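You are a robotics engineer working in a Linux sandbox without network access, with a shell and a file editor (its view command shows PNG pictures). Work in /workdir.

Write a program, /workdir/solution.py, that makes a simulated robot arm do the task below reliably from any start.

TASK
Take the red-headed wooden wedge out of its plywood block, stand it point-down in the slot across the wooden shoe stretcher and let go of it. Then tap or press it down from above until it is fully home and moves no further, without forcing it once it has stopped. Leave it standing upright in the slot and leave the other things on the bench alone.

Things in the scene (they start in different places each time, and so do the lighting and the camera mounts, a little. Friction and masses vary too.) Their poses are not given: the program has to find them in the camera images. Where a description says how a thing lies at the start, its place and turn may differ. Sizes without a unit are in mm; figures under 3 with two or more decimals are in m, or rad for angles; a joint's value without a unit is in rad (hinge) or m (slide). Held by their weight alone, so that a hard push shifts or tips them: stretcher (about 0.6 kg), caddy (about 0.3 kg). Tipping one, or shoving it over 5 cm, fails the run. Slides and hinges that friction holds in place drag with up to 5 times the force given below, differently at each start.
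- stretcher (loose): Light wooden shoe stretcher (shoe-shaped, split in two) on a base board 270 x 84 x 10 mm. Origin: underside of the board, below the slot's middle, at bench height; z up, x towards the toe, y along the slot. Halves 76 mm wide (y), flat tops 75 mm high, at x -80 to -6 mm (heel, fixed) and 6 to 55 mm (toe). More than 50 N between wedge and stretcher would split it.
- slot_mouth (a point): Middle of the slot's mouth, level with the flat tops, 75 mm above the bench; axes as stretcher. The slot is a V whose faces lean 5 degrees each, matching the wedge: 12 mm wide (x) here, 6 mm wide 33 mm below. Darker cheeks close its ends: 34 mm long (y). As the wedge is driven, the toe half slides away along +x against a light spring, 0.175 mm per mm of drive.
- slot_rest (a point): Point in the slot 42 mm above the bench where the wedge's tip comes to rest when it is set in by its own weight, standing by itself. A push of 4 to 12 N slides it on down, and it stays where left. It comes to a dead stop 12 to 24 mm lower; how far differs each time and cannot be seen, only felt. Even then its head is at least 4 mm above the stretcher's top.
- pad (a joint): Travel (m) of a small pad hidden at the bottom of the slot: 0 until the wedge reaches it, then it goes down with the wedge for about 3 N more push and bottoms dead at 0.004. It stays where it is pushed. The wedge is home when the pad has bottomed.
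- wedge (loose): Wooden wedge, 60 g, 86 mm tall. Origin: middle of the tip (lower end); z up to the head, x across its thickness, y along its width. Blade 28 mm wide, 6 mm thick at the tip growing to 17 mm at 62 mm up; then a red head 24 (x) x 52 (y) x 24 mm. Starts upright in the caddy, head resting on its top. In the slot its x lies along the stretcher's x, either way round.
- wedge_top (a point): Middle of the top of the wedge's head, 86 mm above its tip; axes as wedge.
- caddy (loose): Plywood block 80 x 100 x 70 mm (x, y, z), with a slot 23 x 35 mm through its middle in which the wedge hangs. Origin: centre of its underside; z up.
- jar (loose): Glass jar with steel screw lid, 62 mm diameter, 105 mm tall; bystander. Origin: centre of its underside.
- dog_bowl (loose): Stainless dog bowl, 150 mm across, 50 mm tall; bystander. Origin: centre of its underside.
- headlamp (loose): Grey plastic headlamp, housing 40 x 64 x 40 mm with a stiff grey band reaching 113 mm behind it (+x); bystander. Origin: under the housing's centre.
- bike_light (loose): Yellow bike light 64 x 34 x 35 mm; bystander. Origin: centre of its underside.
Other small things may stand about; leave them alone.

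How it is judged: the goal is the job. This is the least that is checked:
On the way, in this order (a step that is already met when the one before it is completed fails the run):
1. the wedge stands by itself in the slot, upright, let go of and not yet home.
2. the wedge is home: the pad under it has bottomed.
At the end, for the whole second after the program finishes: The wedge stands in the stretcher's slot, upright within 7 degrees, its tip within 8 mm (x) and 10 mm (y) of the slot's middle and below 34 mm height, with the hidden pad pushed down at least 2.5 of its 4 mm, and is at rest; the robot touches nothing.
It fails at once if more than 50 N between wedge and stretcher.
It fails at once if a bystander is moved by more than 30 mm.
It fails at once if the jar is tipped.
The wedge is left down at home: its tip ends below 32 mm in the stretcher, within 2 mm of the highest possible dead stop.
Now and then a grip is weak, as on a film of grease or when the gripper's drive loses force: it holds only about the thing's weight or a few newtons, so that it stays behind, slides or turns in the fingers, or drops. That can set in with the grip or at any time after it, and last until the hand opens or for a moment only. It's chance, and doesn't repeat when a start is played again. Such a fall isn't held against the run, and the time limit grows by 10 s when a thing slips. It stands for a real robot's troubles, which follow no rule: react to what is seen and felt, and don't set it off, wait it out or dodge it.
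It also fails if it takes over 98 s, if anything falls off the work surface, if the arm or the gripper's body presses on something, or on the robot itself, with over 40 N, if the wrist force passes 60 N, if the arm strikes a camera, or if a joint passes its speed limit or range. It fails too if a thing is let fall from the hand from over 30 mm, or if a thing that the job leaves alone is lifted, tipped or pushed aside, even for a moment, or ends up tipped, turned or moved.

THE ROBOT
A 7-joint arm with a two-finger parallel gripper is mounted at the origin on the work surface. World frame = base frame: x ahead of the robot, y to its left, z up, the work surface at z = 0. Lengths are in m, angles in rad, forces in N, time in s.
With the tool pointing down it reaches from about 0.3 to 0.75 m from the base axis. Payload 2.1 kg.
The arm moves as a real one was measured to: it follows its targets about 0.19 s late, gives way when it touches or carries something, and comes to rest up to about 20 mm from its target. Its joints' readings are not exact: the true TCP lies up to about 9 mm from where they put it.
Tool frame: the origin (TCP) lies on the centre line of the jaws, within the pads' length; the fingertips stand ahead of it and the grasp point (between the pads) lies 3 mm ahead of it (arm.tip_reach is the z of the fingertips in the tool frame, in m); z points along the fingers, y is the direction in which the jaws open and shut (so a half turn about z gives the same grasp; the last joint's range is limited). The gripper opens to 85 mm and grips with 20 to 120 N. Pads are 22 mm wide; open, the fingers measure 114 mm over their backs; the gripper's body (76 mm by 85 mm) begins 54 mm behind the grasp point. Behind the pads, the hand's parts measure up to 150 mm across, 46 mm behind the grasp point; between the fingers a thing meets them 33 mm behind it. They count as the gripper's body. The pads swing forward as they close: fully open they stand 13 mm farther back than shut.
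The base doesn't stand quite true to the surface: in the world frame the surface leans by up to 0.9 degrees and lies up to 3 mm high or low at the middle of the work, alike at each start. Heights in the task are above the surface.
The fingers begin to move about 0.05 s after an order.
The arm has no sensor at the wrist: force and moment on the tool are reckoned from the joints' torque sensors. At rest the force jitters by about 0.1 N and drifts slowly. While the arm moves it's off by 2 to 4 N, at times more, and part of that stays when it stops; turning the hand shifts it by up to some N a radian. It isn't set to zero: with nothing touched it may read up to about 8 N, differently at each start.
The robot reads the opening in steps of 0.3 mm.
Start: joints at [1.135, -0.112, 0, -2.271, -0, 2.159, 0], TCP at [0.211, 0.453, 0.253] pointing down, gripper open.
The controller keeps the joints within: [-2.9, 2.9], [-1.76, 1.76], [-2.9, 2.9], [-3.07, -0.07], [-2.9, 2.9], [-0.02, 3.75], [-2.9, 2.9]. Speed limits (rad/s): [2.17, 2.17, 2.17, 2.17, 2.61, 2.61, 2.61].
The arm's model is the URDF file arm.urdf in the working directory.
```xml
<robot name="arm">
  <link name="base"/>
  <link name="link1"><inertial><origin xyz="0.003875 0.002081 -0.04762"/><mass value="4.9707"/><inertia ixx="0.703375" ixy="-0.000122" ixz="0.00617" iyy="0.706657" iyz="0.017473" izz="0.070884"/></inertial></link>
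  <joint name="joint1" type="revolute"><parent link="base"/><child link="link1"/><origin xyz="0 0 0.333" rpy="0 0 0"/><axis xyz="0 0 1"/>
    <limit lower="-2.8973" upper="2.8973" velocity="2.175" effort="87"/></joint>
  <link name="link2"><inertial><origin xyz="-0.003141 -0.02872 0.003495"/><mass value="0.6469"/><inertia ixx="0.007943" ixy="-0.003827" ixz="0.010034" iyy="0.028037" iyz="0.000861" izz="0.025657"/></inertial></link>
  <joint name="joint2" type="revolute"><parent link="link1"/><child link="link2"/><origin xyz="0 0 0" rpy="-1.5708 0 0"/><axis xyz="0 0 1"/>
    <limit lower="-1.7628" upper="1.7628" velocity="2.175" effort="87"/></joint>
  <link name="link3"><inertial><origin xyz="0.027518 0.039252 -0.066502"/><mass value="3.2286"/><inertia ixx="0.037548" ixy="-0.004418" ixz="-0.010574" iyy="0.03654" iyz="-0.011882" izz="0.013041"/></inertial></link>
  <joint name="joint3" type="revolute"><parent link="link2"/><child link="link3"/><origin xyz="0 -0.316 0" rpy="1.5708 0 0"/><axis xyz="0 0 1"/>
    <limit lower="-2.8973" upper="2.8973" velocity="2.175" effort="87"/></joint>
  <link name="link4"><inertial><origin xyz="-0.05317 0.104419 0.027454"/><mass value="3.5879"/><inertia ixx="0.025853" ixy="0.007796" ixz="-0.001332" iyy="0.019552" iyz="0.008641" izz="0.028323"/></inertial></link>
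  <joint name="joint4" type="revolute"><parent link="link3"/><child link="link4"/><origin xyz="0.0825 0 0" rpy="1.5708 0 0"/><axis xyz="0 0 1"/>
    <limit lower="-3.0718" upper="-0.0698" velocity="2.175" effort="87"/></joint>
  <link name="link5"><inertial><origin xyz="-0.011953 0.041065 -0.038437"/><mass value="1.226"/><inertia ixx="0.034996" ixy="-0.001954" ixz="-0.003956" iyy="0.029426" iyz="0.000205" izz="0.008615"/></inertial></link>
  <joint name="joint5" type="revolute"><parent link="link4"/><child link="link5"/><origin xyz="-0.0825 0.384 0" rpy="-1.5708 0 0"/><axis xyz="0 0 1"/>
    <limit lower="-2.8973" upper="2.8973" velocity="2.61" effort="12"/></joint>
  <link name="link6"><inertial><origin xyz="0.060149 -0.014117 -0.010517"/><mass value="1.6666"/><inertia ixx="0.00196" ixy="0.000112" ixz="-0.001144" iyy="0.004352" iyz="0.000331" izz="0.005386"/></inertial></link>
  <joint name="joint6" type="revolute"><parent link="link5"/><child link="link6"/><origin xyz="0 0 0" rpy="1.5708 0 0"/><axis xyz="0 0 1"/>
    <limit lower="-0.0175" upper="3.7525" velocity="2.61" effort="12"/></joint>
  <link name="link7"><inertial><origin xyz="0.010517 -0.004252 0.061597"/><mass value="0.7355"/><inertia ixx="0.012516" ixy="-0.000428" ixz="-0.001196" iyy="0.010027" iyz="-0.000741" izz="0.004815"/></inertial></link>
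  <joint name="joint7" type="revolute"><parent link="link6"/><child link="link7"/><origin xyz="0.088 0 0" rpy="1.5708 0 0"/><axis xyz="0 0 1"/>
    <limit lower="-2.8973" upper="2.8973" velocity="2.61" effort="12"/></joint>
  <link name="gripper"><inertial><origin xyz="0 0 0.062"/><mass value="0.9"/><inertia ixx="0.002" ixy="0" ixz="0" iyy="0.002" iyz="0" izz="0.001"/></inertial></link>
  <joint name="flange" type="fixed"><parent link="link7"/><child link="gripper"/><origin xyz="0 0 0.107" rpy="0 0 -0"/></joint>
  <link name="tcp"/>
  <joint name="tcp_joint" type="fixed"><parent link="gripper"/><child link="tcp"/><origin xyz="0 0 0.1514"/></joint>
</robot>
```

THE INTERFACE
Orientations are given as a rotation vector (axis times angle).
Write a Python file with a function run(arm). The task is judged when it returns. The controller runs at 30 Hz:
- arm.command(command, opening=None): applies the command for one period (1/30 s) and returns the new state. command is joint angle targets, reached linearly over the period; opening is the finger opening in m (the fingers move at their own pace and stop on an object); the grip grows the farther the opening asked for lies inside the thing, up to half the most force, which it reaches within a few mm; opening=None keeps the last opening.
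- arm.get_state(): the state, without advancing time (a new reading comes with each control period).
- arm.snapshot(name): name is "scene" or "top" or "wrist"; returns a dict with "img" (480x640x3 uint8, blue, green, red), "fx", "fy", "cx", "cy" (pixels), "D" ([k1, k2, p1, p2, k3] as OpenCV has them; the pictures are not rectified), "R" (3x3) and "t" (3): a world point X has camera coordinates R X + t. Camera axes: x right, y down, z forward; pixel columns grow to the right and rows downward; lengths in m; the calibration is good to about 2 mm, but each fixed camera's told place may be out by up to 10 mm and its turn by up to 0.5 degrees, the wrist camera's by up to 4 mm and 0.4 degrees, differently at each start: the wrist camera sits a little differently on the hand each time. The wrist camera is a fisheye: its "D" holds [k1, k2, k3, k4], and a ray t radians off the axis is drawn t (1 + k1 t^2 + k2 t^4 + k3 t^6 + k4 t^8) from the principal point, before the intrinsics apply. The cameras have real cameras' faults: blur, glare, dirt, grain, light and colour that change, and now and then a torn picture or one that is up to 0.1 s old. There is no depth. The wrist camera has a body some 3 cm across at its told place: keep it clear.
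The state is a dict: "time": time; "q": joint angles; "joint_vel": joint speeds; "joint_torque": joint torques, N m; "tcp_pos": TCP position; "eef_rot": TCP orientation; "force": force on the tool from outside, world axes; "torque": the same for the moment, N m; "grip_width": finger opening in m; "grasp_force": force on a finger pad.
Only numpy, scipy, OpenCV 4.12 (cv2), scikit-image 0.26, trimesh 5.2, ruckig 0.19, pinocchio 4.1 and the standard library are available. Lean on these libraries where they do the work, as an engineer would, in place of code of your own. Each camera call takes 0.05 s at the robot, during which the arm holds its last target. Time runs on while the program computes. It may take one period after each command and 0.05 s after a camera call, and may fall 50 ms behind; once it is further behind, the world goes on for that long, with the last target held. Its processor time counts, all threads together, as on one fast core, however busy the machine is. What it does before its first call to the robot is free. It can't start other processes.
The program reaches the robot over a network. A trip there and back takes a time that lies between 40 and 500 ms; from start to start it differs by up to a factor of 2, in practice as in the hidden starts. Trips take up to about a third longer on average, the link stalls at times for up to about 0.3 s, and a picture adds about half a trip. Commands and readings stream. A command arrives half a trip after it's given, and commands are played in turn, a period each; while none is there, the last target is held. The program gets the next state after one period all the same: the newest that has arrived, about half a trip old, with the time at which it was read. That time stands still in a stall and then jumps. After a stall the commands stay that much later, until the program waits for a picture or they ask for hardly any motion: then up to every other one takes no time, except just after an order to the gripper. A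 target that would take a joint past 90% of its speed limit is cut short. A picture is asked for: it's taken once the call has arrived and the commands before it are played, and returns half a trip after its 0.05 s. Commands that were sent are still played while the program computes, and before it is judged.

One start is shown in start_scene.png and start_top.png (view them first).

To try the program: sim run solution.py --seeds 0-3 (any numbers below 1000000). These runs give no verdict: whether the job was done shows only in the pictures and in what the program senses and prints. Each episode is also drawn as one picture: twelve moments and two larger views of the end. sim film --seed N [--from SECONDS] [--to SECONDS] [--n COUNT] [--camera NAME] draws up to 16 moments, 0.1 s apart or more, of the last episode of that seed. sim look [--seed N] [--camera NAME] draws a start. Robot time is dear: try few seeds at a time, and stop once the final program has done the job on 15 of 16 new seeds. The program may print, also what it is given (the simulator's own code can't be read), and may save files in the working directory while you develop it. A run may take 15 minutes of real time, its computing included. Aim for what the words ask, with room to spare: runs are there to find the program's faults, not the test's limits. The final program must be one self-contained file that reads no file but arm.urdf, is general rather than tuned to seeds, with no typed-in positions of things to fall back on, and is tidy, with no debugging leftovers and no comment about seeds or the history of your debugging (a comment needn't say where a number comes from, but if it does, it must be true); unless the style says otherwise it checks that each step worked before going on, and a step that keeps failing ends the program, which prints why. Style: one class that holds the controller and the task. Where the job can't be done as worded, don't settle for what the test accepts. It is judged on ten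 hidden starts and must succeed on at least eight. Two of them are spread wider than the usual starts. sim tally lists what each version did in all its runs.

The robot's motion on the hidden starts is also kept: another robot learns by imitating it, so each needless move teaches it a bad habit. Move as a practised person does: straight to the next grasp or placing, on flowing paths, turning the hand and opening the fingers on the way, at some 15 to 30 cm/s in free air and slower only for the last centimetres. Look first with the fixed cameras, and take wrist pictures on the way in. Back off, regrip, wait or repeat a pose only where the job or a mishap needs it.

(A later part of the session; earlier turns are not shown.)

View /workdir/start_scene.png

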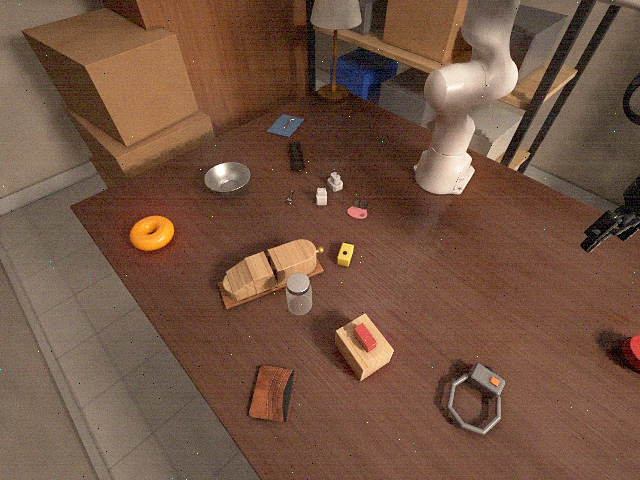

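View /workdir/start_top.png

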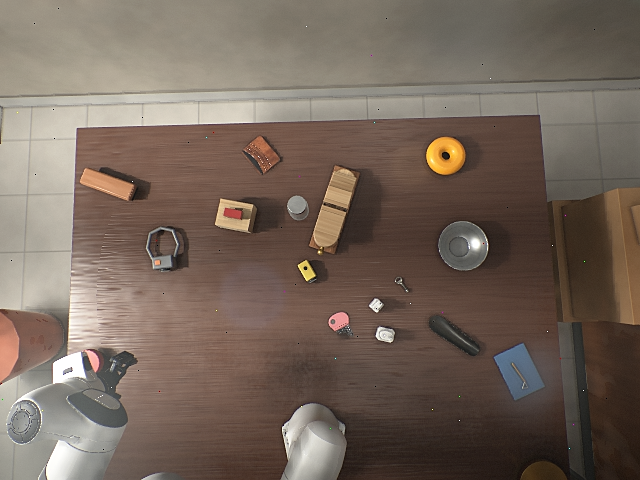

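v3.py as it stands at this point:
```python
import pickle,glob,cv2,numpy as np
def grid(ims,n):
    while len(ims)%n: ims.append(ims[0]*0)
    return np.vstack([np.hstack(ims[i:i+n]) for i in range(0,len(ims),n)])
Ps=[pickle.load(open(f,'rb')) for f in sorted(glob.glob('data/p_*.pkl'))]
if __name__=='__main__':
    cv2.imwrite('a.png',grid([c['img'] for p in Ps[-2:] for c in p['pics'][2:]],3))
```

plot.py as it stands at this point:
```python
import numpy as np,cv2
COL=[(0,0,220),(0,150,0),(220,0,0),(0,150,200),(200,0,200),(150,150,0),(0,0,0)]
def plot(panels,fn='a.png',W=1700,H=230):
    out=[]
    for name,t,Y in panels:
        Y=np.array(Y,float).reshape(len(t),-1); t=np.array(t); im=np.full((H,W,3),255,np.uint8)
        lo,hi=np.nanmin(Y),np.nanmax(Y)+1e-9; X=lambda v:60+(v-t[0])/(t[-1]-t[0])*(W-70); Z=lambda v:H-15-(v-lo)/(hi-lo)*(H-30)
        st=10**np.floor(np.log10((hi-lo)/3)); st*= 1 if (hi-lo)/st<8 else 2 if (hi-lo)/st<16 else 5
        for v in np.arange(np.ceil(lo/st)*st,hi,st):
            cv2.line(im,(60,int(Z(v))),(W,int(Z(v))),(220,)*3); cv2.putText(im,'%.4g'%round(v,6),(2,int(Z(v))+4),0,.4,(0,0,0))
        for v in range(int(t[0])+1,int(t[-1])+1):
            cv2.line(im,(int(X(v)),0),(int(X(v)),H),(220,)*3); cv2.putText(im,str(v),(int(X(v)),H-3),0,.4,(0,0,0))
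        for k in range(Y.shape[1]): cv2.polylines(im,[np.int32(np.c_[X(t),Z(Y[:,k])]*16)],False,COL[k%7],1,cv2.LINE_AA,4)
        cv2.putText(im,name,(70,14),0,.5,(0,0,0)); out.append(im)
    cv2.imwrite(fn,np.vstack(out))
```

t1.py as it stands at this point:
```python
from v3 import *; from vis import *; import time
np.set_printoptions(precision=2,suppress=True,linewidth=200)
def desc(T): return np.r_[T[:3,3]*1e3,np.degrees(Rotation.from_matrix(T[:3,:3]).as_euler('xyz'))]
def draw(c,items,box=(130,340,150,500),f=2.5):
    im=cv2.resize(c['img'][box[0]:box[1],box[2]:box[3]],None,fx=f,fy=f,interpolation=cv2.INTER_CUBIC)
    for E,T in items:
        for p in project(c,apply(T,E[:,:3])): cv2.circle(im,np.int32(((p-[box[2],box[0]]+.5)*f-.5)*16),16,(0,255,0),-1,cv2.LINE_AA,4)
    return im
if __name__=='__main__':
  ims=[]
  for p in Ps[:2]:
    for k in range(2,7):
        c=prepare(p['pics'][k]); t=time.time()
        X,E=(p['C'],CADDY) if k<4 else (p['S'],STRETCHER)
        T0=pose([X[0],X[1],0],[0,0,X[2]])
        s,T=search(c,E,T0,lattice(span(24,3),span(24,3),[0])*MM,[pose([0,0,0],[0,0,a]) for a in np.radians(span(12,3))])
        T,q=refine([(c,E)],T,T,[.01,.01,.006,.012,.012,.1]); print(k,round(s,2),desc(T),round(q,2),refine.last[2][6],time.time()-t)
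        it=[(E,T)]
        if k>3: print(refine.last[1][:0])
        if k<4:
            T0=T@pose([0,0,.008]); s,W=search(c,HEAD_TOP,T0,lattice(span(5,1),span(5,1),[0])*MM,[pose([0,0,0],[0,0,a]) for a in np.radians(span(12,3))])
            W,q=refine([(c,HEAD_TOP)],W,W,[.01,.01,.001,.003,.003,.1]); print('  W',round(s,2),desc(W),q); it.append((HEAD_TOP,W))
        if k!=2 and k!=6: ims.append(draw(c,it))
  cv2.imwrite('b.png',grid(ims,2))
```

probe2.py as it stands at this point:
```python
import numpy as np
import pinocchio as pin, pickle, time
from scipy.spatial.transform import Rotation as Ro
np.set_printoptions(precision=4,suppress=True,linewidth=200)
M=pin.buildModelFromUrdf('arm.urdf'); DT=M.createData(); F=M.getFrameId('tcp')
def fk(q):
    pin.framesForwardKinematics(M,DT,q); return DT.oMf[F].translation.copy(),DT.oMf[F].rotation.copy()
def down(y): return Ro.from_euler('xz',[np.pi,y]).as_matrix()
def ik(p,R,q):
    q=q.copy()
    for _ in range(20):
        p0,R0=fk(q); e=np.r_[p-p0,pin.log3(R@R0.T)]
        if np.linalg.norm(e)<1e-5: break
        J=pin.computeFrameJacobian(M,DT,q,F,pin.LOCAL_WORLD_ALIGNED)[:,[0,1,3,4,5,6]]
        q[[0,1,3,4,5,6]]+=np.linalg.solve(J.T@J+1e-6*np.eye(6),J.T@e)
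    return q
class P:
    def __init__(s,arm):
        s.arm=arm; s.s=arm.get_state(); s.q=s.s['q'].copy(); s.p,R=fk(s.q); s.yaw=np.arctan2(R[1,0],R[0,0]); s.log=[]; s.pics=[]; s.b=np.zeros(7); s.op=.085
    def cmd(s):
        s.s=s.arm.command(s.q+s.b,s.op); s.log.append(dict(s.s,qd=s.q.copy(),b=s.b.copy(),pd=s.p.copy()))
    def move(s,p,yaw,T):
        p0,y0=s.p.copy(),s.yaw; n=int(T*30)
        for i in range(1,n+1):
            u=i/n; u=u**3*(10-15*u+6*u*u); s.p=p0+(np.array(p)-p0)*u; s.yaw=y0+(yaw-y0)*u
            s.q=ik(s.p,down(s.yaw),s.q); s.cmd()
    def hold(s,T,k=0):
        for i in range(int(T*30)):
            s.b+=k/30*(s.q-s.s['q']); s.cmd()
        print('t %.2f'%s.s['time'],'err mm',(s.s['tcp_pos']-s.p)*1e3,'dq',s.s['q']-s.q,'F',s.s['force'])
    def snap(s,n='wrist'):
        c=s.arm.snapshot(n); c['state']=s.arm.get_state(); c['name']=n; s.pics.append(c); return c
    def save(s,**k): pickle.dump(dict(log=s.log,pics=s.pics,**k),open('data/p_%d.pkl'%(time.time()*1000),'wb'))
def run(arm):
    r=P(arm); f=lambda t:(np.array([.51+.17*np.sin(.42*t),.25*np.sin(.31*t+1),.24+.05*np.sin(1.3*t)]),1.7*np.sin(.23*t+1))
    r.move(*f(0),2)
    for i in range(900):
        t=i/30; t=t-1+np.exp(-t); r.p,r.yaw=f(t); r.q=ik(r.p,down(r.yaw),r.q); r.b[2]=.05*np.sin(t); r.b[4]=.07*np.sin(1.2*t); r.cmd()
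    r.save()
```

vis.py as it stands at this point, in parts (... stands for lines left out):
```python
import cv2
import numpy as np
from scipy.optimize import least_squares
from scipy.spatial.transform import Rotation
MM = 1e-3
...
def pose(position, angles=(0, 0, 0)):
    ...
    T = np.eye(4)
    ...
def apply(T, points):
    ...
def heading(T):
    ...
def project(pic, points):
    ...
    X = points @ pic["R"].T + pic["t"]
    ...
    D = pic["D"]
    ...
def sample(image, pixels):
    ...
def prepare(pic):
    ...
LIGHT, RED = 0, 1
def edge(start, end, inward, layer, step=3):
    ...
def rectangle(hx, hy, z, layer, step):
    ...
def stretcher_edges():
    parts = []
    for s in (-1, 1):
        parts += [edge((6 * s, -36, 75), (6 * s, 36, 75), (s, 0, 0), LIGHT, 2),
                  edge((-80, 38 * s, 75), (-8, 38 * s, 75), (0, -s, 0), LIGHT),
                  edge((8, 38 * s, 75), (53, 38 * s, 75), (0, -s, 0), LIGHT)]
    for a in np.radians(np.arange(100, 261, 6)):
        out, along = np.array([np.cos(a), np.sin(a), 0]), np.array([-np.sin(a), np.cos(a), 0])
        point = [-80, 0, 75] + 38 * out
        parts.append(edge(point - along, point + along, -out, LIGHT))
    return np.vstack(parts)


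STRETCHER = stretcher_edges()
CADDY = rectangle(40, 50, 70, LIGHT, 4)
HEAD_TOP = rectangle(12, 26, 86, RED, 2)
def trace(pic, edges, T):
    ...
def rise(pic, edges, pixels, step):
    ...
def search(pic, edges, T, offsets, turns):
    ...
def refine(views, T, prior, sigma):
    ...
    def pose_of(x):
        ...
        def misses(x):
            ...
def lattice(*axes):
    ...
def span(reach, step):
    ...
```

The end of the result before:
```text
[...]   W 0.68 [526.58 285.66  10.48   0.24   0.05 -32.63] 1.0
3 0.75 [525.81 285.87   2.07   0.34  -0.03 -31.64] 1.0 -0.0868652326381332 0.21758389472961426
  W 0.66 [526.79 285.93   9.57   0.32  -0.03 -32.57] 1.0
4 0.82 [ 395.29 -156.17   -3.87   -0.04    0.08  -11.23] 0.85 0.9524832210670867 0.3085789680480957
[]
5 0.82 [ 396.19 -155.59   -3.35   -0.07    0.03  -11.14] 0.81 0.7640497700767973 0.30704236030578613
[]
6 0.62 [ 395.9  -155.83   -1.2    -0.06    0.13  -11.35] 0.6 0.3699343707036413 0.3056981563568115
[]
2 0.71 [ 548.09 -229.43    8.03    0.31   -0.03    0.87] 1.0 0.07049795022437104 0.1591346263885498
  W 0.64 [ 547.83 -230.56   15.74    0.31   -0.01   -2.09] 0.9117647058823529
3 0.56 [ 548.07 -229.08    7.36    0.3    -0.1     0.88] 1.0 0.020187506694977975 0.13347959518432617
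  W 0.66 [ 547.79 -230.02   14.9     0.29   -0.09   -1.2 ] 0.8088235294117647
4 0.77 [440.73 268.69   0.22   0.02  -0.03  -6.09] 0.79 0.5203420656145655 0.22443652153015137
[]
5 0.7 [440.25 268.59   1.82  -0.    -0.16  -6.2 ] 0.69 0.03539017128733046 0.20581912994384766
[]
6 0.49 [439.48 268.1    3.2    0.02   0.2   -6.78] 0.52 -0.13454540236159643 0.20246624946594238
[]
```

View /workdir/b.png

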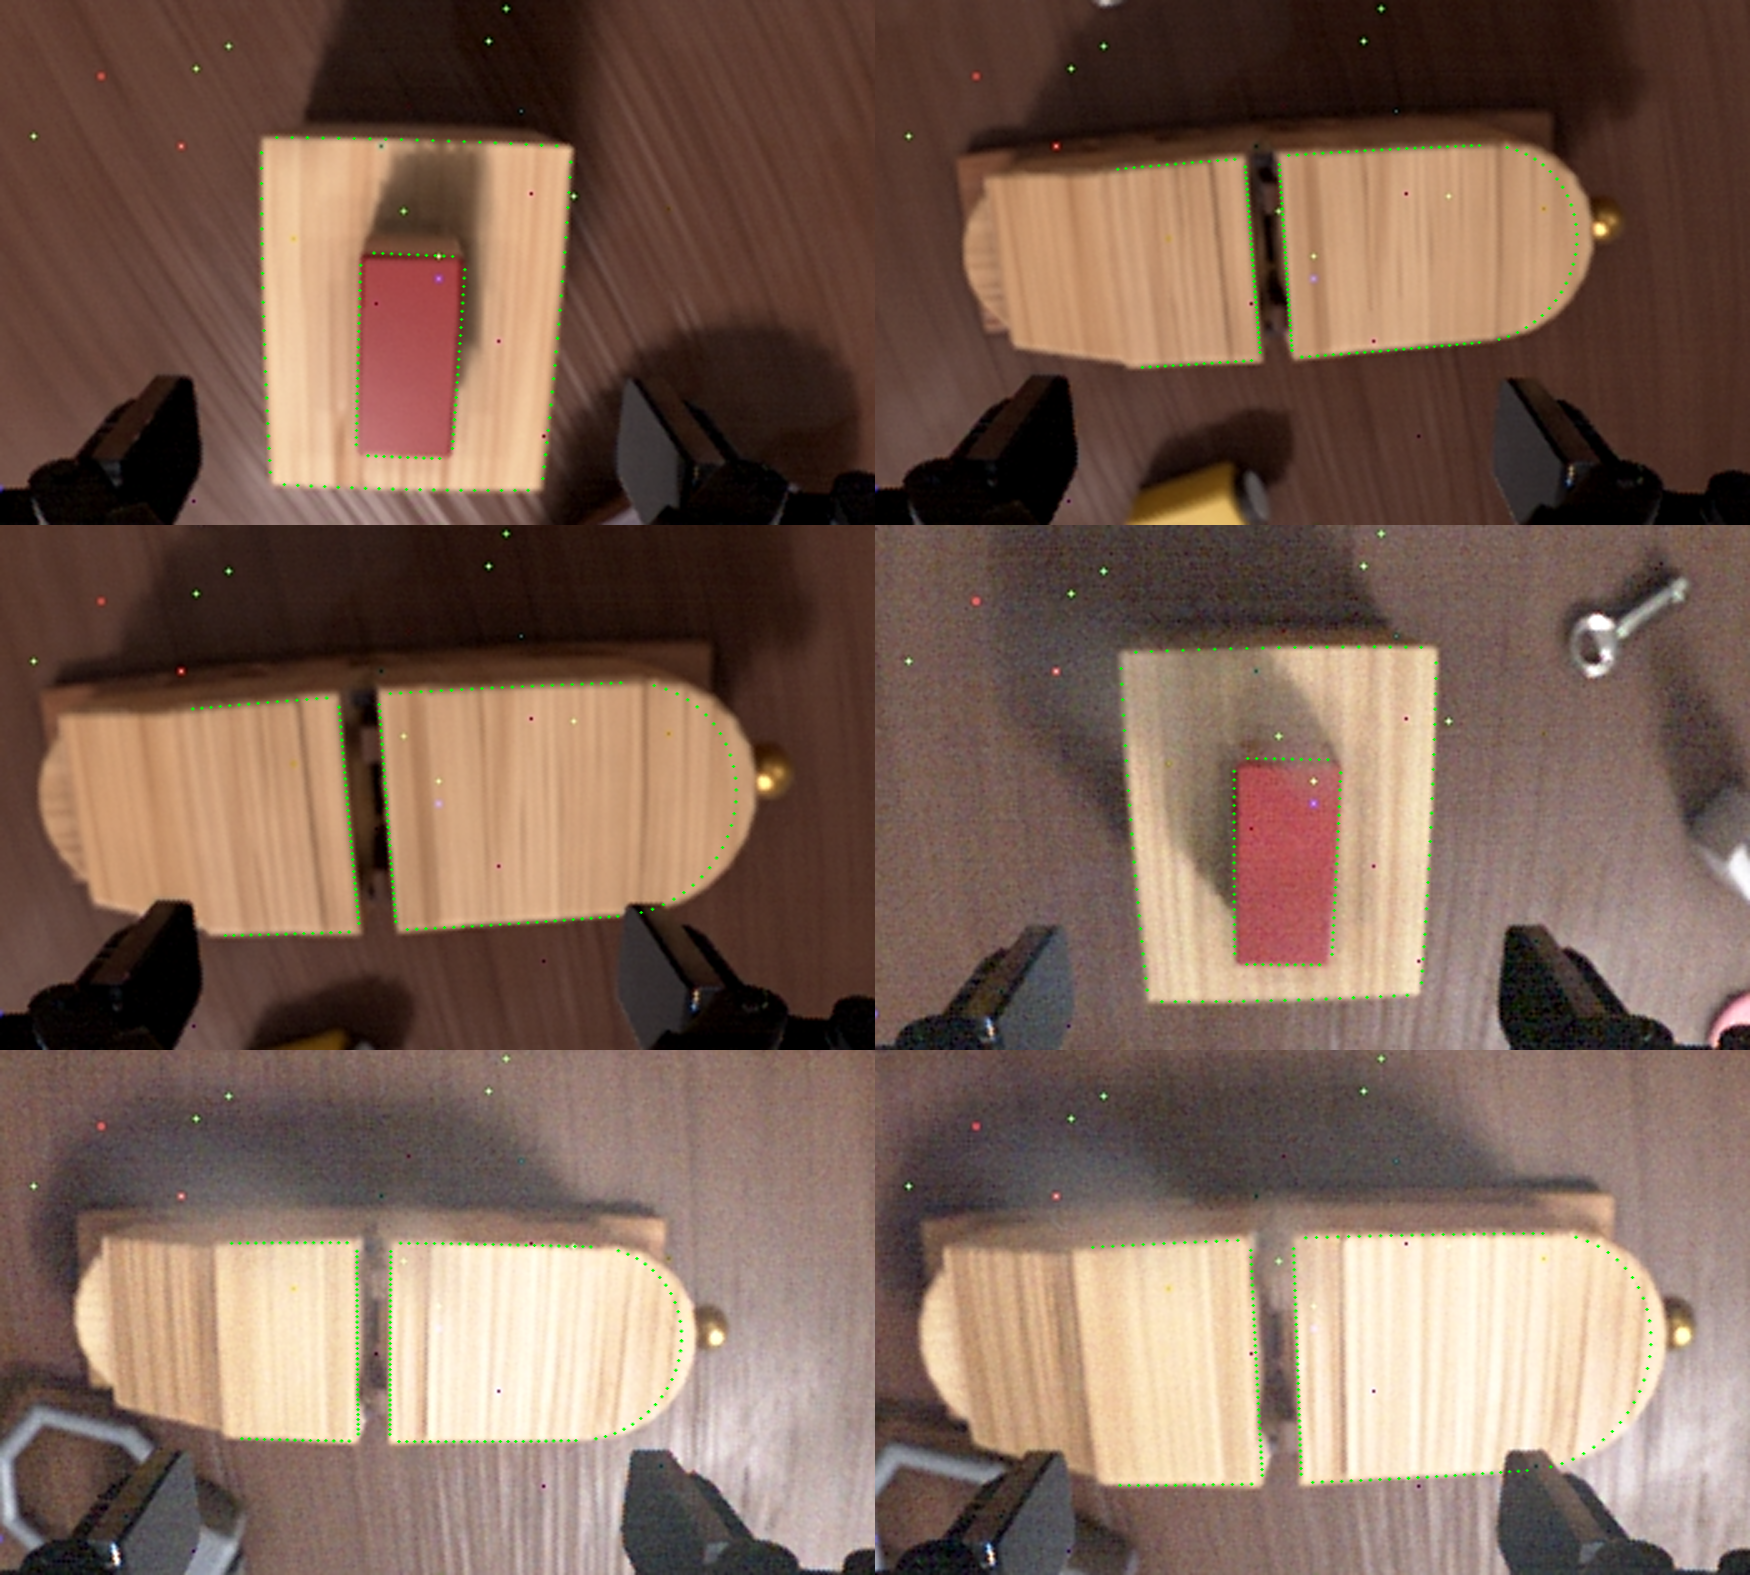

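```bash
cd /workdir; sed -i 's/point = \[-80, 0, 75\] + 38 \* out/point = [-87, 0, 75] + 38 * out/' vis.py
cat > ctl.txt <<'E'
import pinocchio as pin, pickle, time
DT = 1 / 30
JOINT_K = np.diag([40., 30, 50, 25, 35, 25, 10]); JOINT_D = np.diag([4., 6, 5, 5, 3, 2, 1])
HAND_K = np.diag([400.] * 3 + [15.] * 3); HAND_D = np.diag([37.] * 3 + [2.] * 3)
FRICTION = np.array([.81, .80, .72, .71, .73, .81, .445]); LOAD_FRICTION = .013
OFFSET = np.array([-.08, .25, .04, -.85, .05, -.09, .10]); W=3.72; MOM=np.array([-.209,.06,-.107])
np.set_printoptions(precision=2,suppress=True,linewidth=200)
def desc(T): return np.r_[T[:3,3]*1e3,np.degrees(Rotation.from_matrix(T[:3,:3]).as_euler('xyz'))]
class R:
    def __init__(s,arm):
        s.arm=arm; s.m=pin.buildModelFromUrdf('arm.urdf'); s.d=s.m.createData(); s.tcp=s.m.getFrameId('tcp'); s.fl=s.m.getFrameId('gripper')
        s.state=arm.get_state(); s.q=s.state['q'].copy(); s.v=np.zeros(7); s.slide=np.zeros(7); s.op=.085; s.push=0
        T=s.fk(s.q); s.x=np.r_[T[:3,3],np.pi,0,heading(T)]; s.log=[]; s.pics=[]
    def fk(s,q):
        pin.framesForwardKinematics(s.m,s.d,q); return s.d.oMf[s.tcp].homogeneous
    def jac(s,q,f): return pin.computeFrameJacobian(s.m,s.d,q,f,pin.LOCAL_WORLD_ALIGNED)
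    def ik(s,x,q):
        G=pose(x[:3],x[3:]); q=q.copy(); fr=[0,1,3,4,5,6]
        for _ in range(30):
            T=s.fk(q); e=np.r_[G[:3,3]-T[:3,3],pin.log3(G[:3,:3]@T[:3,:3].T)]
            if np.linalg.norm(e)<1e-6: break
            J=s.jac(q,s.tcp)[:,fr]; q[fr]+=np.linalg.solve(J.T@J+1e-6*np.eye(6),J.T@e)
        return q
    def step(s,x):
        q=s.ik(x,s.q); v=(q-s.q)/DT; a=(v-s.v)/DT
        s.slide=np.clip(s.slide+(q-s.q)/.001,-1,1); s.q,s.v,s.x=q,v,np.array(x)
        Rm=s.fk(q)[:3,:3]; J=s.jac(q,s.fl); g=pin.computeGeneralizedGravity(s.m,s.d,q).copy()
        tau=OFFSET+J.T@np.r_[0,0,W,np.cross(Rm@MOM,[0,0,1])]+(FRICTION+LOAD_FRICTION*abs(g))*s.slide+(JOINT_D+J.T@HAND_D@J)@v+pin.rnea(s.m,s.d,q,v,a)-g
        tau-=s.jac(q,s.tcp)[2]*s.push
        c=q+np.linalg.solve(JOINT_K+J.T@HAND_K@J,tau)
        s.state=s.arm.command(c,s.op); s.log.append(dict(s.state,qd=q,b=c-q,pd=s.x[:3],push=s.push))
    def glide(s,*legs):
        x0=s.x.copy(); G=np.array([x0]+[l[0] for l in legs]); t0=np.array([l[1] for l in legs]); T=np.array([l[2] for l in legs])
        for t in np.arange(1,np.ceil((t0+T).max()/DT)+1)*DT:
            u=np.clip((t-t0)/T,0,1); s.step(x0+(u**3*(10-15*u+6*u*u))@np.diff(G,axis=0))
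    def hold(s,T):
        for _ in range(round(T/DT)): s.step(s.x)
    def snap(s,n='wrist'):
        c=s.arm.snapshot(n); s.state=c['state']=s.arm.get_state(); c['name']=n; s.pics.append(dict(c)); c['hand']=s.fk(s.state['q'])
        print(n,'t %.2f'%s.state['time'],'err',(s.state['tcp_pos']-s.x[:3])*1e3,np.degrees(s.state['q']-s.q)); return prepare(c)
    def at(s,T,near):
        e=Rotation.from_matrix(T[:3,:3]).as_euler('xyz'); e+=2*np.pi*np.round((np.array([np.pi,0,near])-e)/2/np.pi); return np.r_[T[:3,3],e]
E
(sed '/^if __name__/,$d' coarse.py | sed 's/project/cproject/g;s/sample/csample/g'; cat vis.py ctl.txt; cat <<'E'
def run(arm):
    r=R(arm); S,C=find([r.snap('top'),r.snap('scene')]); S=S[0].mean(0) if abs(S[0][0,2]-S[0][1,2])<1 else S[0][0]; C=C[0].mean(0)
    S[2]=(S[2]+np.pi/2)%np.pi-np.pi/2; side=np.sign(C[1]-S[1])*np.pi/2
    up=lambda x,d:x+[0,0,d,0,0,0]
    G=pose([0,0,.089],[np.pi,0,side]); Gs=lambda a:[pose([0,0,0],[0,0,b]) for b in np.radians(a)]
    T=pose([C[0],C[1],0],[0,0,C[2]]); r.op=.06
    r.glide((up(r.at(T@pose([0,0,.008])@G,side),.06),0,2.8)); r.hold(.1); c=r.snap()
    s,T=search(c,CADDY,T,lattice(span(24,3),span(24,3),[0])*MM,Gs(span(12,3))); T,q=refine([(c,CADDY)],T,T,[.01,.01,.006,.012,.012,.1])
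    s,Wd=search(c,HEAD_TOP,T@pose([0,0,.008]),lattice(span(5,1),span(5,1),[0])*MM,Gs(span(12,3))); Wd,q=refine([(c,HEAD_TOP)],Wd,Wd,[.01,.01,.001,.003,.003,.1])
    print(desc(T),desc(Wd)); g=r.at(Wd@G,side)
    r.glide((up(g,.06),0,.5),(g,0,.9)); r.op=0; r.hold(.7); r.snap()
    T=pose([S[0],S[1],0],[0,0,S[2]]); look=r.at(T@pose([0,0,.12])@G@pose([.04,0,0]),side)
    r.glide((up(g,.11),0,1.1),(look,.65,2)); r.hold(.1); c=r.snap()
    s,T=search(c,STRETCHER,T,lattice(span(24,3),span(24,3),[0])*MM,Gs(span(12,3))); T,q=refine([(c,STRETCHER)],T,T,[.01,.01,.006,.012,.012,.1]); print(desc(T),q)
    T=pose(T[:3,3]+[0,0,.003],[0,0,heading(T)])
    g=r.at(T@pose([0,0,.087])@G,side); r.glide((g,0,.9)); r.hold(.1); r.snap()
    r.glide((up(g,-.049),0,1.8)); r.hold(.4); r.snap()
    r.op=.05; r.hold(.3); r.glide((up(g,-.008),0,.7)); r.snap(); r.op=0; r.hold(.5)
    r.glide((up(g,-.03),0,.9))
    for i in range(120): r.push=min(i*DT*10,36); r.step(r.x)
    r.hold(.5); r.snap()
    for i in range(20): r.push=36*(1-(i+1)/20); r.step(r.x)
    r.glide((up(g,.03),0,.8)); r.snap()
    pickle.dump(dict(log=r.log,pics=r.pics,S=T,W=Wd,G=G),open('data/p_%d.pkl'%(time.time()*1000),'wb'))
E
) > probe3.py; sim run probe3.py --seeds 5-7
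cat > v6.py <<'E'
from v3 import *; from plot import plot
cv2.imwrite('b.png',grid([cv2.resize(c['img'][140:380,190:440],None,fx=1.6,fy=1.6,interpolation=cv2.INTER_CUBIC) for p in Ps[-3:] for c in p['pics'][3:8]],5))
pan=[]
for p in Ps[-3:]:
    L=[l for l in p['log'] if l['time']>8]; g=lambda k:np.array([l[k] for l in L]); t=g('time')
    pan+=[('z',t,np.c_[g('pd')[:,2],g('tcp_pos')[:,2]]*1e3),('F',t,np.c_[g('force'),g('push')]),('xy',t,np.clip((g('tcp_pos')-g('pd'))[:,:2]*1e3,-5,5))]
plot(pan,H=200)
E
python v6.py
```

View /workdir/b.png

View /workdir/a.png

```text
seed 5: ran (26.08 s, 0.69 s of it while the program computed)
  peaks (forces smoothed over 0.04 s; joint_speed as a share of its limit): {'wrist_N': 33.59, 'joint_speed': 0.41}
  printed:
    top t 0.49 err [ 0.02 -0.   -0.  ] [ 0.  0. -0.  0. -0.  0.  0.]
    scene t 0.97 err [0.04 0.   0.  ] [-0.  0. -0.  0. -0.  0.  0.]
    wrist t 4.96 err [ 0.44  0.22 -0.34] [-0.    0.1   0.    0.1   0.    0.01  0.01]
    [526.18 285.45   2.58   0.23  -0.2  -32.02] [526.79 285.45  10.35   0.22  -0.2  -32.5 ]
    wrist t 7.13 err [ 0.26 -0.06 -1.37] [-0.01  0.13  0.   -0.06 -0.06  0.28  0.13]
    wrist t 10.38 err [-1.11 -0.62 -1.42] [-0.12  0.06 -0.03 -0.16  0.07  0.1  -0.26]
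    [ 396.8  -157.17   -1.68    0.15   -0.75  -11.16] 0.9717514124293786
    wrist t 11.96 err [ 0.01 -0.97 -1.55] [-0.11  0.23 -0.03 -0.04  0.07  0.29 -0.24]
    wrist t 14.67 err [-0.5  -0.83  1.26] [-0.11 -0.22 -0.03 -0.01  0.07 -0.18 -0.26]
    wrist t 16.24 err [-0.68 -0.72  1.39] [-0.11 -0.22 -0.03  0.03  0.07 -0.27 -0.26]
    wrist t 22.62 err [-0.74 -0.72 -4.66] [-0.11  0.65 -0.03 -0.11  0.07  0.6  -0.26]
    wrist t 24.62 err [-0.82 -0.6   2.  ] [-0.11 -0.3  -0.03  0.04  0.07 -0.33 -0.26]
seed 6: ran (25.97 s, 0.64 s of it while the program computed)
  peaks (forces smoothed over 0.04 s; joint_speed as a share of its limit): {'wrist_N': 27.53, 'joint_speed': 0.59}
  printed:
    top t 0.37 err [-0.   -0.01 -0.01] [ 0.  0. -0.  0.  0. -0.  0.]
    scene t 0.82 err [-0.03  0.02  0.01] [ 0.  0.  0.  0.  0. -0. -0.]
    wrist t 4.72 err [ 0.46 -1.43 -0.49] [ 0.08  0.2  -0.18  0.22 -0.   -0.04  0.08]
    [ 550.41 -232.39    7.39   -0.18    0.      0.82] [ 550.18 -231.78   15.05   -0.18   -0.01   -1.48]
    wrist t 6.92 err [-0.25 -1.89 -1.23] [ 0.02  0.15 -0.18 -0.01 -0.05  0.27 -0.01]
    wrist t 10.18 err [-0.06  1.11 -1.89] [ 0.05  0.26  0.07 -0.    0.01  0.23  0.19]
    [443.8  263.61   2.37  -0.32  -1.2   -6.29] 0.8983050847457628
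    wrist t 11.87 err [-0.03  1.11 -2.17] [0.03 0.36 0.07 0.12 0.03 0.11 0.06]
    wrist t 14.52 err [-2.2   0.67  1.3 ] [ 0.1  -0.32  0.07 -0.17  0.1  -0.25  0.06]
    wrist t 16.16 err [-1.29  1.24  2.19] [ 0.1  -0.28  0.07  0.02  0.1  -0.31  0.06]
    wrist t 22.53 err [ -0.87   0.24 -14.92] [ 0.11  1.79 -0.05 -0.14  0.1   1.43  0.06]
    wrist t 24.53 err [-1.26  0.11  1.98] [ 0.11 -0.32 -0.05 -0.07  0.1  -0.26  0.06]
seed 7: ran (26.69 s, 0.63 s of it while the program computed)
  peaks (forces smoothed over 0.04 s; joint_speed as a share of its limit): {'wrist_N': 30.05, 'joint_speed': 0.32}
  printed:
    top t 0.38 err [0.02 0.03 0.04] [-0. -0.  0.  0. -0.  0.  0.]
    scene t 0.93 err [0.01 0.03 0.05] [ 0. -0. -0.  0. -0.  0.  0.]
    wrist t 4.90 err [ 0.36 -0.01 -0.37] [-0.02  0.1  -0.    0.07  0.    0.01 -0.05]
    [482.22 190.97   4.82   0.47   0.01  -0.49] [482.21 191.    12.12   0.46   0.02  -1.33]
    wrist t 7.15 err [ 0.43 -0.45 -1.5 ] [-0.06  0.19  0.   -0.04  0.02  0.3   0.02]
    wrist t 10.54 err [ 0.32 -1.04 -1.68] [-0.06  0.3  -0.02  0.2  -0.01 -0.03 -0.04]
    [ 589.41 -247.68   -0.25    0.06   -0.74  -13.91] 0.9661016949152542
    wrist t 12.37 err [ 0.98 -1.25 -1.23] [-0.06  0.33 -0.    0.32 -0.03 -0.01 -0.07]
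    wrist t 15.12 err [-2.46 -0.28  1.31] [-0.1  -0.32 -0.   -0.23 -0.04 -0.32 -0.07]
    wrist t 16.69 err [-0.94 -0.95  2.25] [-0.1  -0.23 -0.    0.02 -0.04 -0.28 -0.07]
    wrist t 23.18 err [ -0.23  -1.25 -12.49] [-0.1   1.21 -0.   -0.1  -0.04  1.12 -0.07]
    wrist t 25.20 err [-1.25 -0.85  2.34] [-0.1  -0.27 -0.   -0.03 -0.04 -0.27 -0.07]
seed 5 drawn, picture: /workdir/pics/film_23_5.png
seed 6 drawn, picture: /workdir/pics/film_23_6.png
seed 7 drawn, picture: /workdir/pics/film_23_7.png
3 run
```

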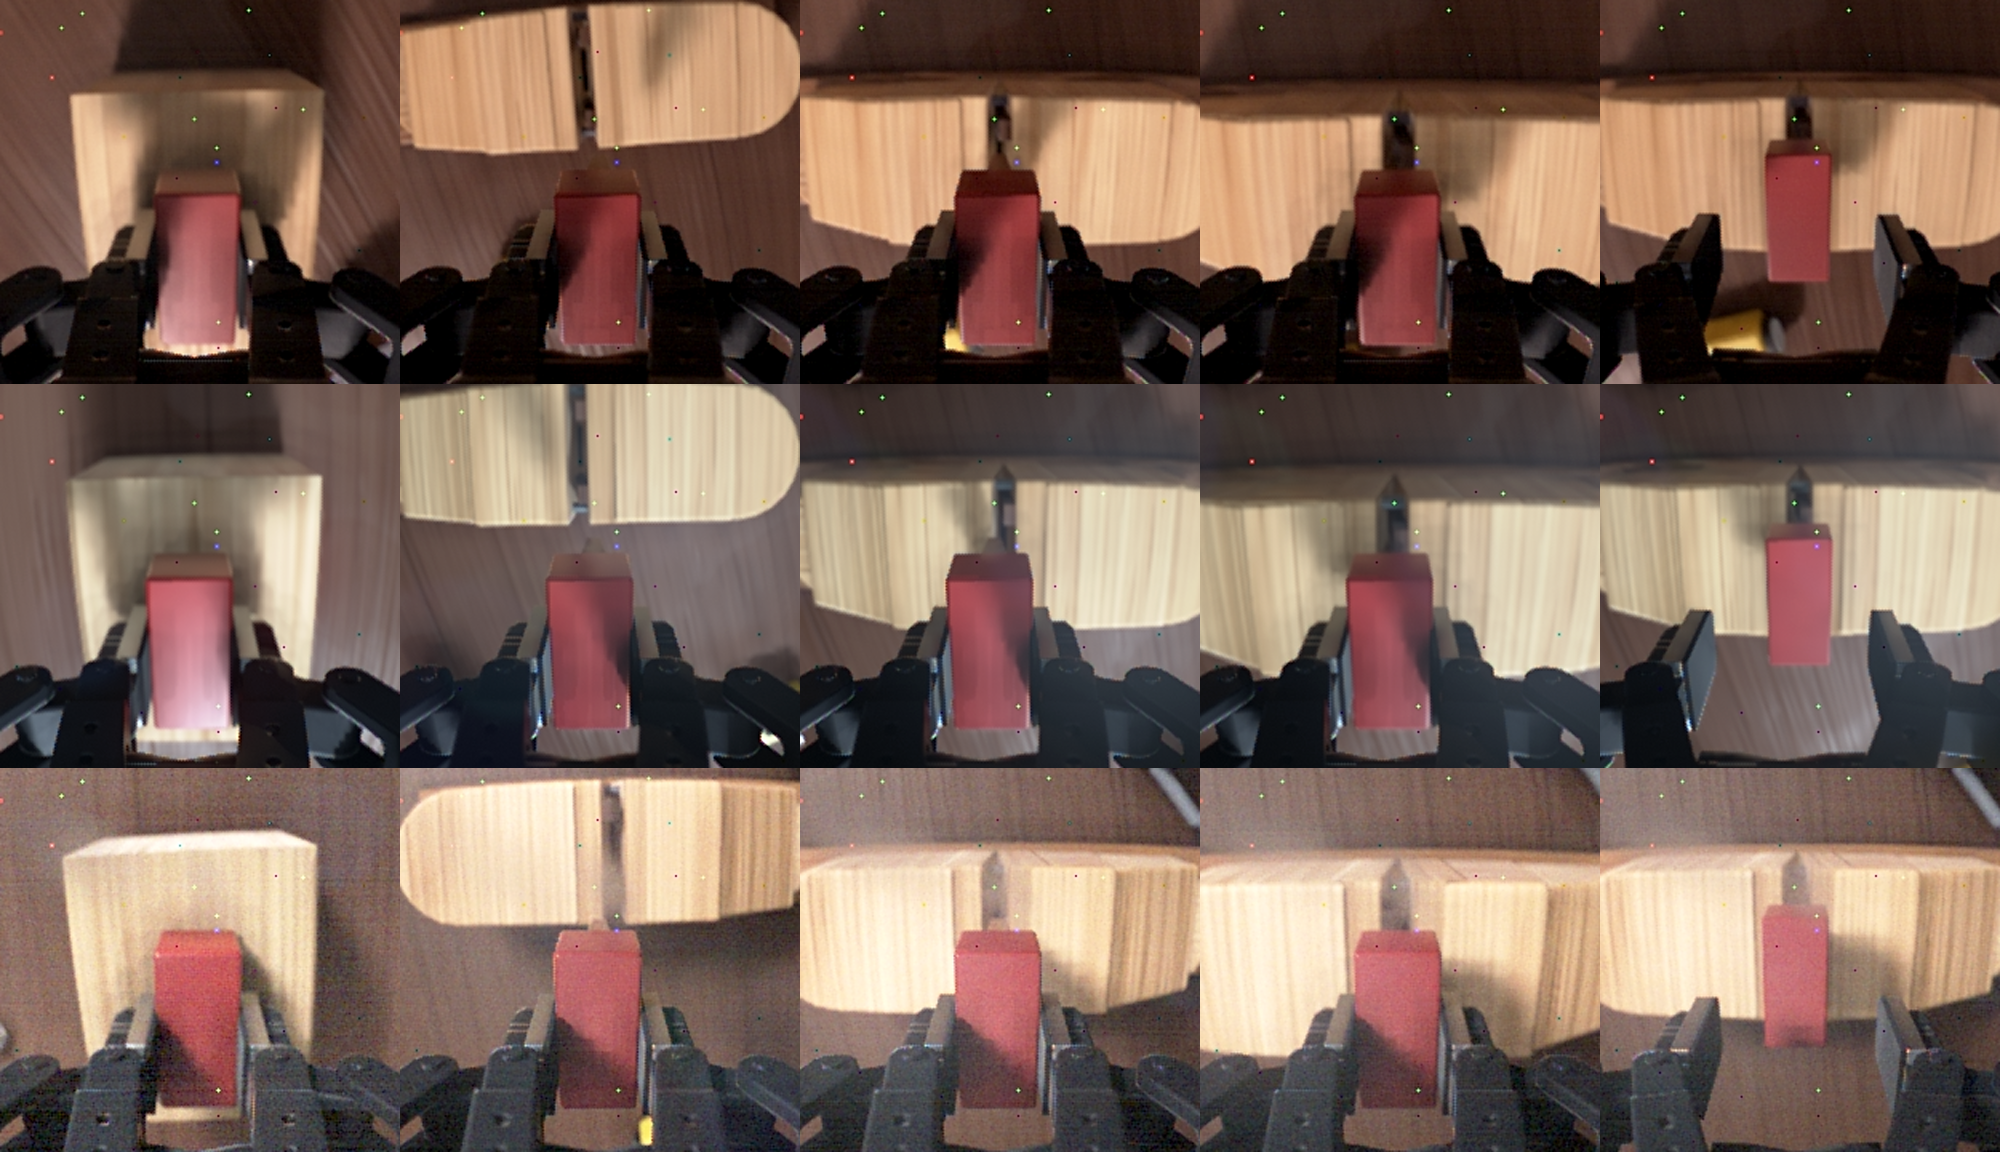

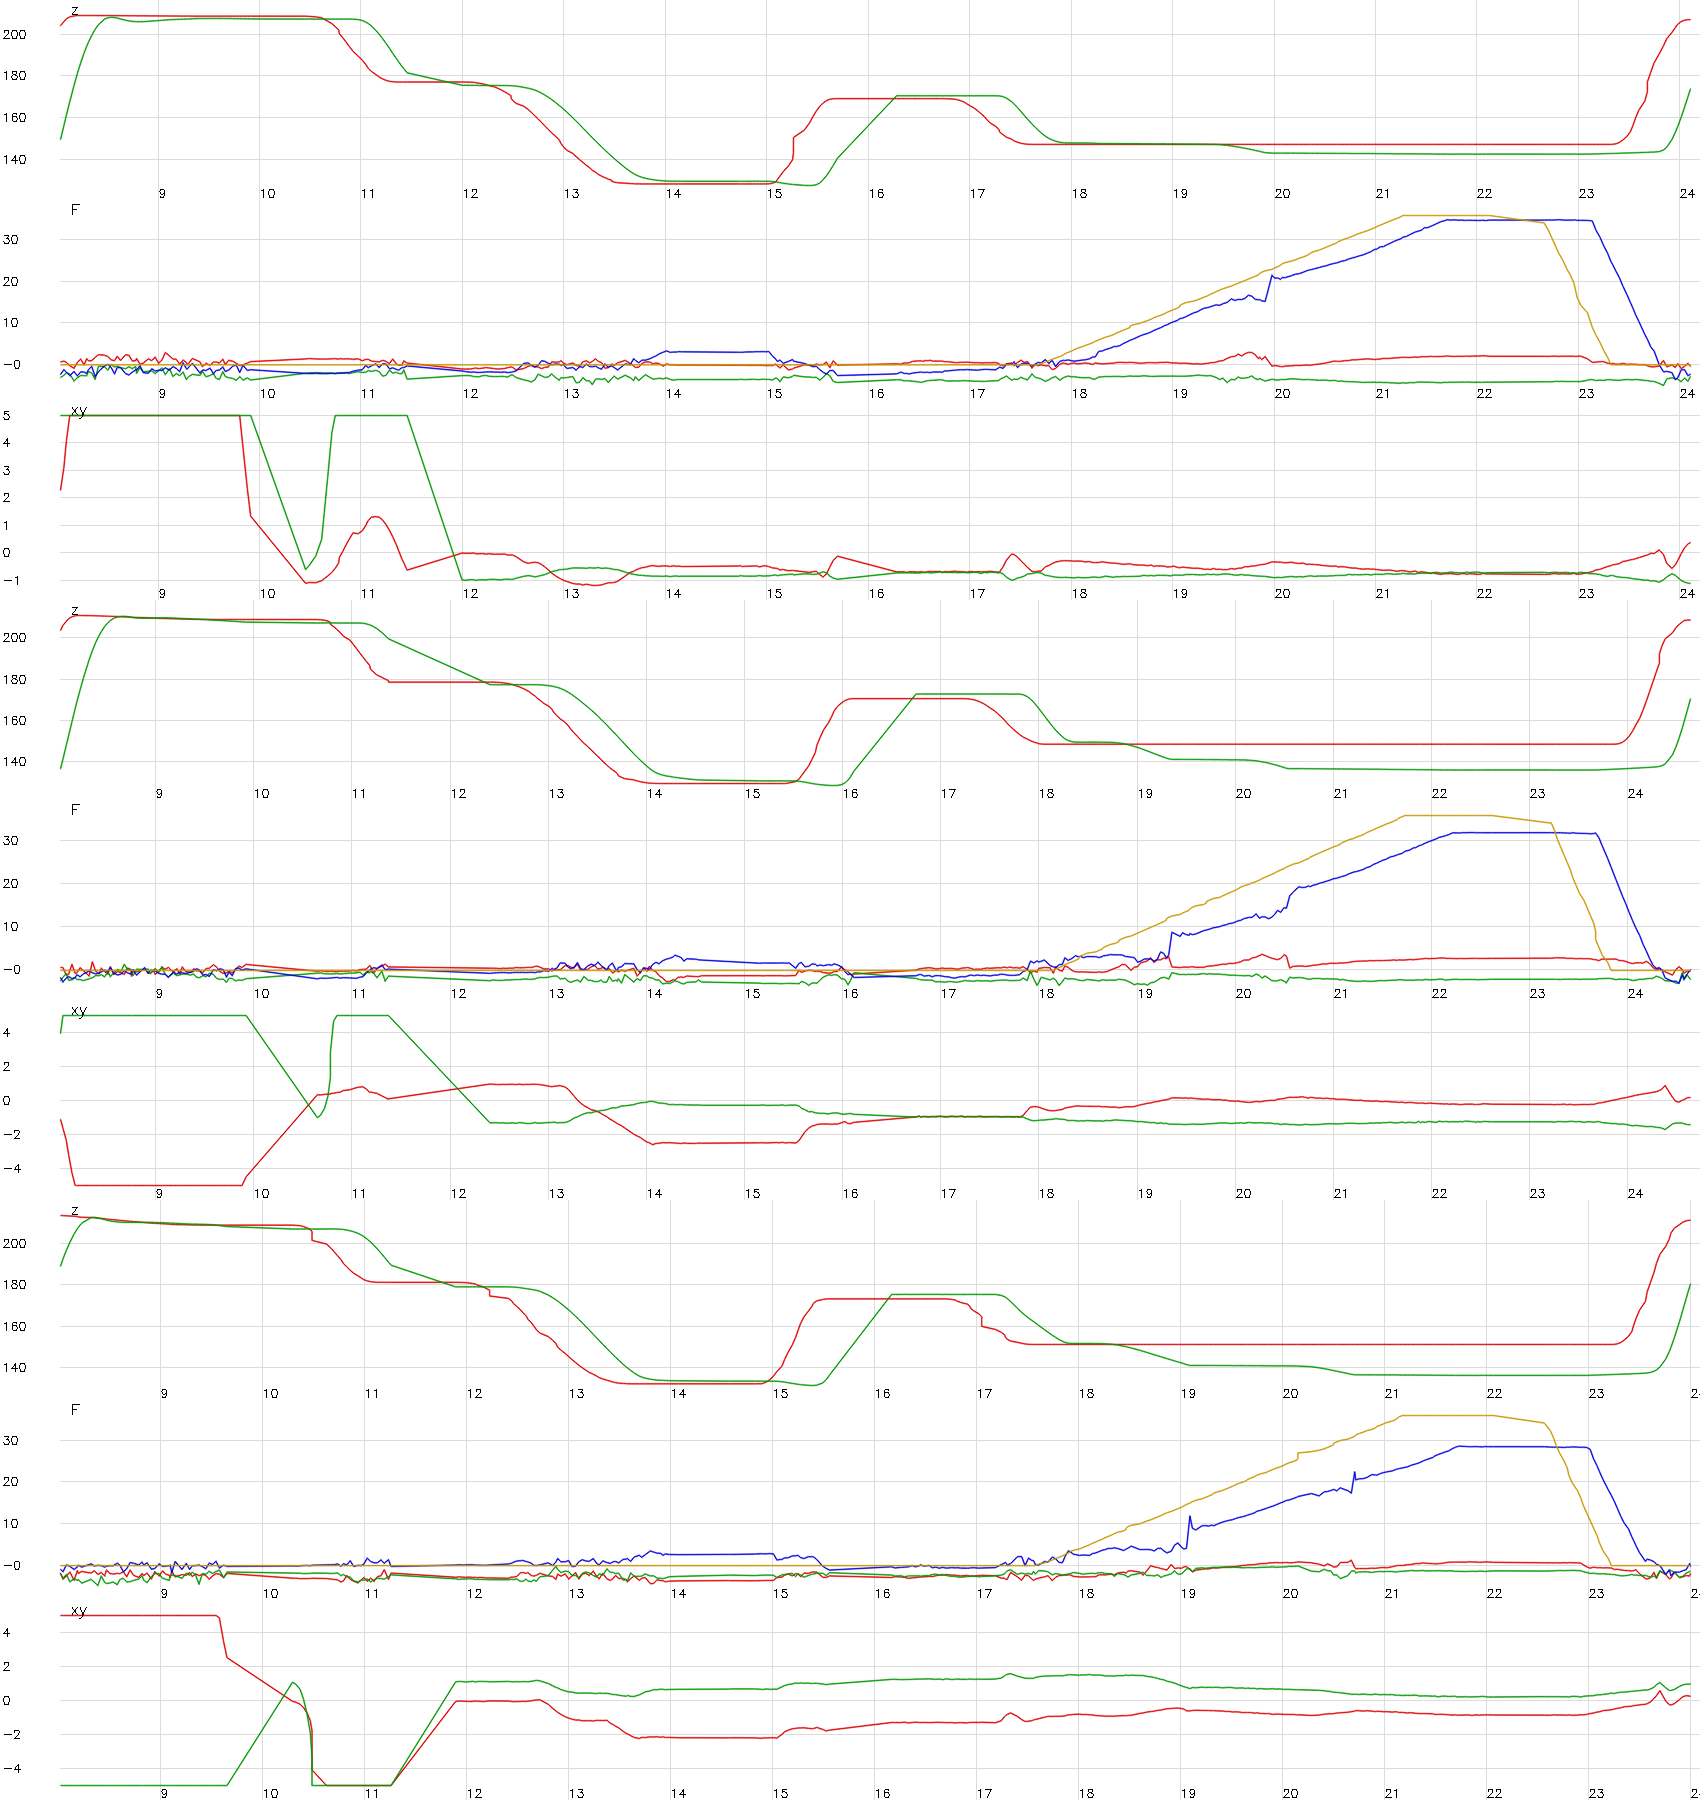

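```bash
cd /workdir; cat > t2.py <<'E'
from t1 import *
E=STRETCHER; P=E[:,:3]*1e3
grp=np.where(abs(E[:,6])==1,0,np.where(P[:,0]<-87,1,np.where(P[:,0]<-22,2,np.where(P[:,0]<0,3,np.where(P[:,0]<22,4,5)))))
runs=[]
for p,ks in [(Ps[0],(4,5,6)),(Ps[1],(4,5,6))]+[(p,(4,5,7,9)) for p in Ps[-3:]]:
    cs=[prepare(p['pics'][k]) for k in ks]; S=p['S']
    T=S if np.ndim(S)==2 else pose([S[0],S[1],0],[0,0,S[2]])
    s,T=search(cs[0],E,T,lattice(span(24,3),span(24,3),[0])*MM,[pose([0,0,0],[0,0,a]) for a in np.radians(span(12,3))])
    T,q=refine([(c,E) for c in cs],T,T,[.01,.01,.01,.02,.02,.1]); print(desc(T),q)
    f,m,x=refine.last; m=m.reshape(len(cs),-1)
    for mm,ff in zip(m,f): print('   ',np.array([np.median(mm[(grp==g)&(ff[2]>.3)]) for g in range(6)]))
    runs.append((cs,T,f))
def res(x):
    Q=E[:,:3]+E[:,6:9]*x[grp][:,None]*MM; Q[grp==1,0]+=x[6]*MM; Q[(grp==1)|(grp==2),2]+=x[7]*MM; out=[[x[7]*.3]]
    for i,(cs,T,f) in enumerate(runs):
        y=x[8+7*i:15+7*i]; T=T@pose([0,0,.075])@pose(y[:3]*MM,y[3:6]*.01)@pose([0,0,-.075])
        for c,(px,n,w) in zip(cs,f): out.append((np.sum((project(c,apply(T,Q))-px)*n,1)-y[6])*w)
        out.append([y[6]*2])
    return np.concatenate(out)
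r=least_squares(res,np.zeros(8+7*len(runs)),loss='cauchy',f_scale=.4); print(r.x[:8]); print(r.x[8:].reshape(-1,7))
E
python t2.py
```

```text
[ 396.3  -157.89   -1.27   -1.2    -0.59  -11.34] 0.8531073446327684
    [ 0.57 -0.4  -0.24  0.01  0.01 -0.58]
    [ 0.16 -0.51 -0.22  0.98  0.98 -0.34]
    [ 0.05  0.04 -0.74  0.48  0.65 -0.42]
[441.19 268.83   1.1    0.17  -0.78  -6.11] 0.7627118644067796
    [ 0.71 -0.77 -0.06  0.44  0.64 -0.16]
    [-0.14 -0.15  0.17  1.02  0.79 -0.1 ]
    [-0.65  0.75 -0.44  1.08  0.54  0.53]
[ 396.83 -159.27   -0.04   -1.59   -1.13  -11.34] 0.6709039548022598
    [ 0.28 -0.62  0.11  1.16  0.64 -0.06]
    [ 0.47  0.06 -0.36  0.28  0.72 -1.11]
    [-0.13  0.15  0.16  0.79  0.78 -0.58]
    [-1.15 -0.16 -0.34  0.89  0.9  -0.66]
[ 589.09 -250.59    3.23   -2.18   -1.23  -14.27] 0.6567796610169492
    [ 0.52 -1.17  0.01  0.49  0.5  -0.03]
    [-0.57  0.01 -0.13  0.77  0.29 -0.55]
    [-0.07  0.09 -0.46  0.72  0.27 -0.1 ]
    [-0.35 -0.19 -0.24  0.49  0.6  -0.47]
[444.97 263.81   5.06  -0.09  -1.96  -5.88] 0.6101694915254238
    [ 0.07 -0.34  0.38  0.74  0.77 -0.02]
    [-0.17  0.02  0.14  0.43 -0.44 -0.4 ]
    [-0.57 -0.   -0.08  0.35  0.13 -0.27]
    [-1.07 -0.15  0.18  0.69  0.44 -0.3 ]
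[ 0.14  0.68  0.58 -0.19 -0.16  0.6   2.32  0.14]
[[-0.38 -1.02  4.16 -5.57 -0.25 -0.03  0.7 ]
 [-0.13 -1.28  4.15 -2.46  0.23 -0.17  0.17]
 [-0.17 -0.45  2.34 -3.79  1.44  0.34  0.56]
 [-0.31 -0.35  1.71 -2.55  1.73  0.62  0.34]
 [-0.14  0.5   1.99  0.86  1.76 -0.55  0.03]]
```

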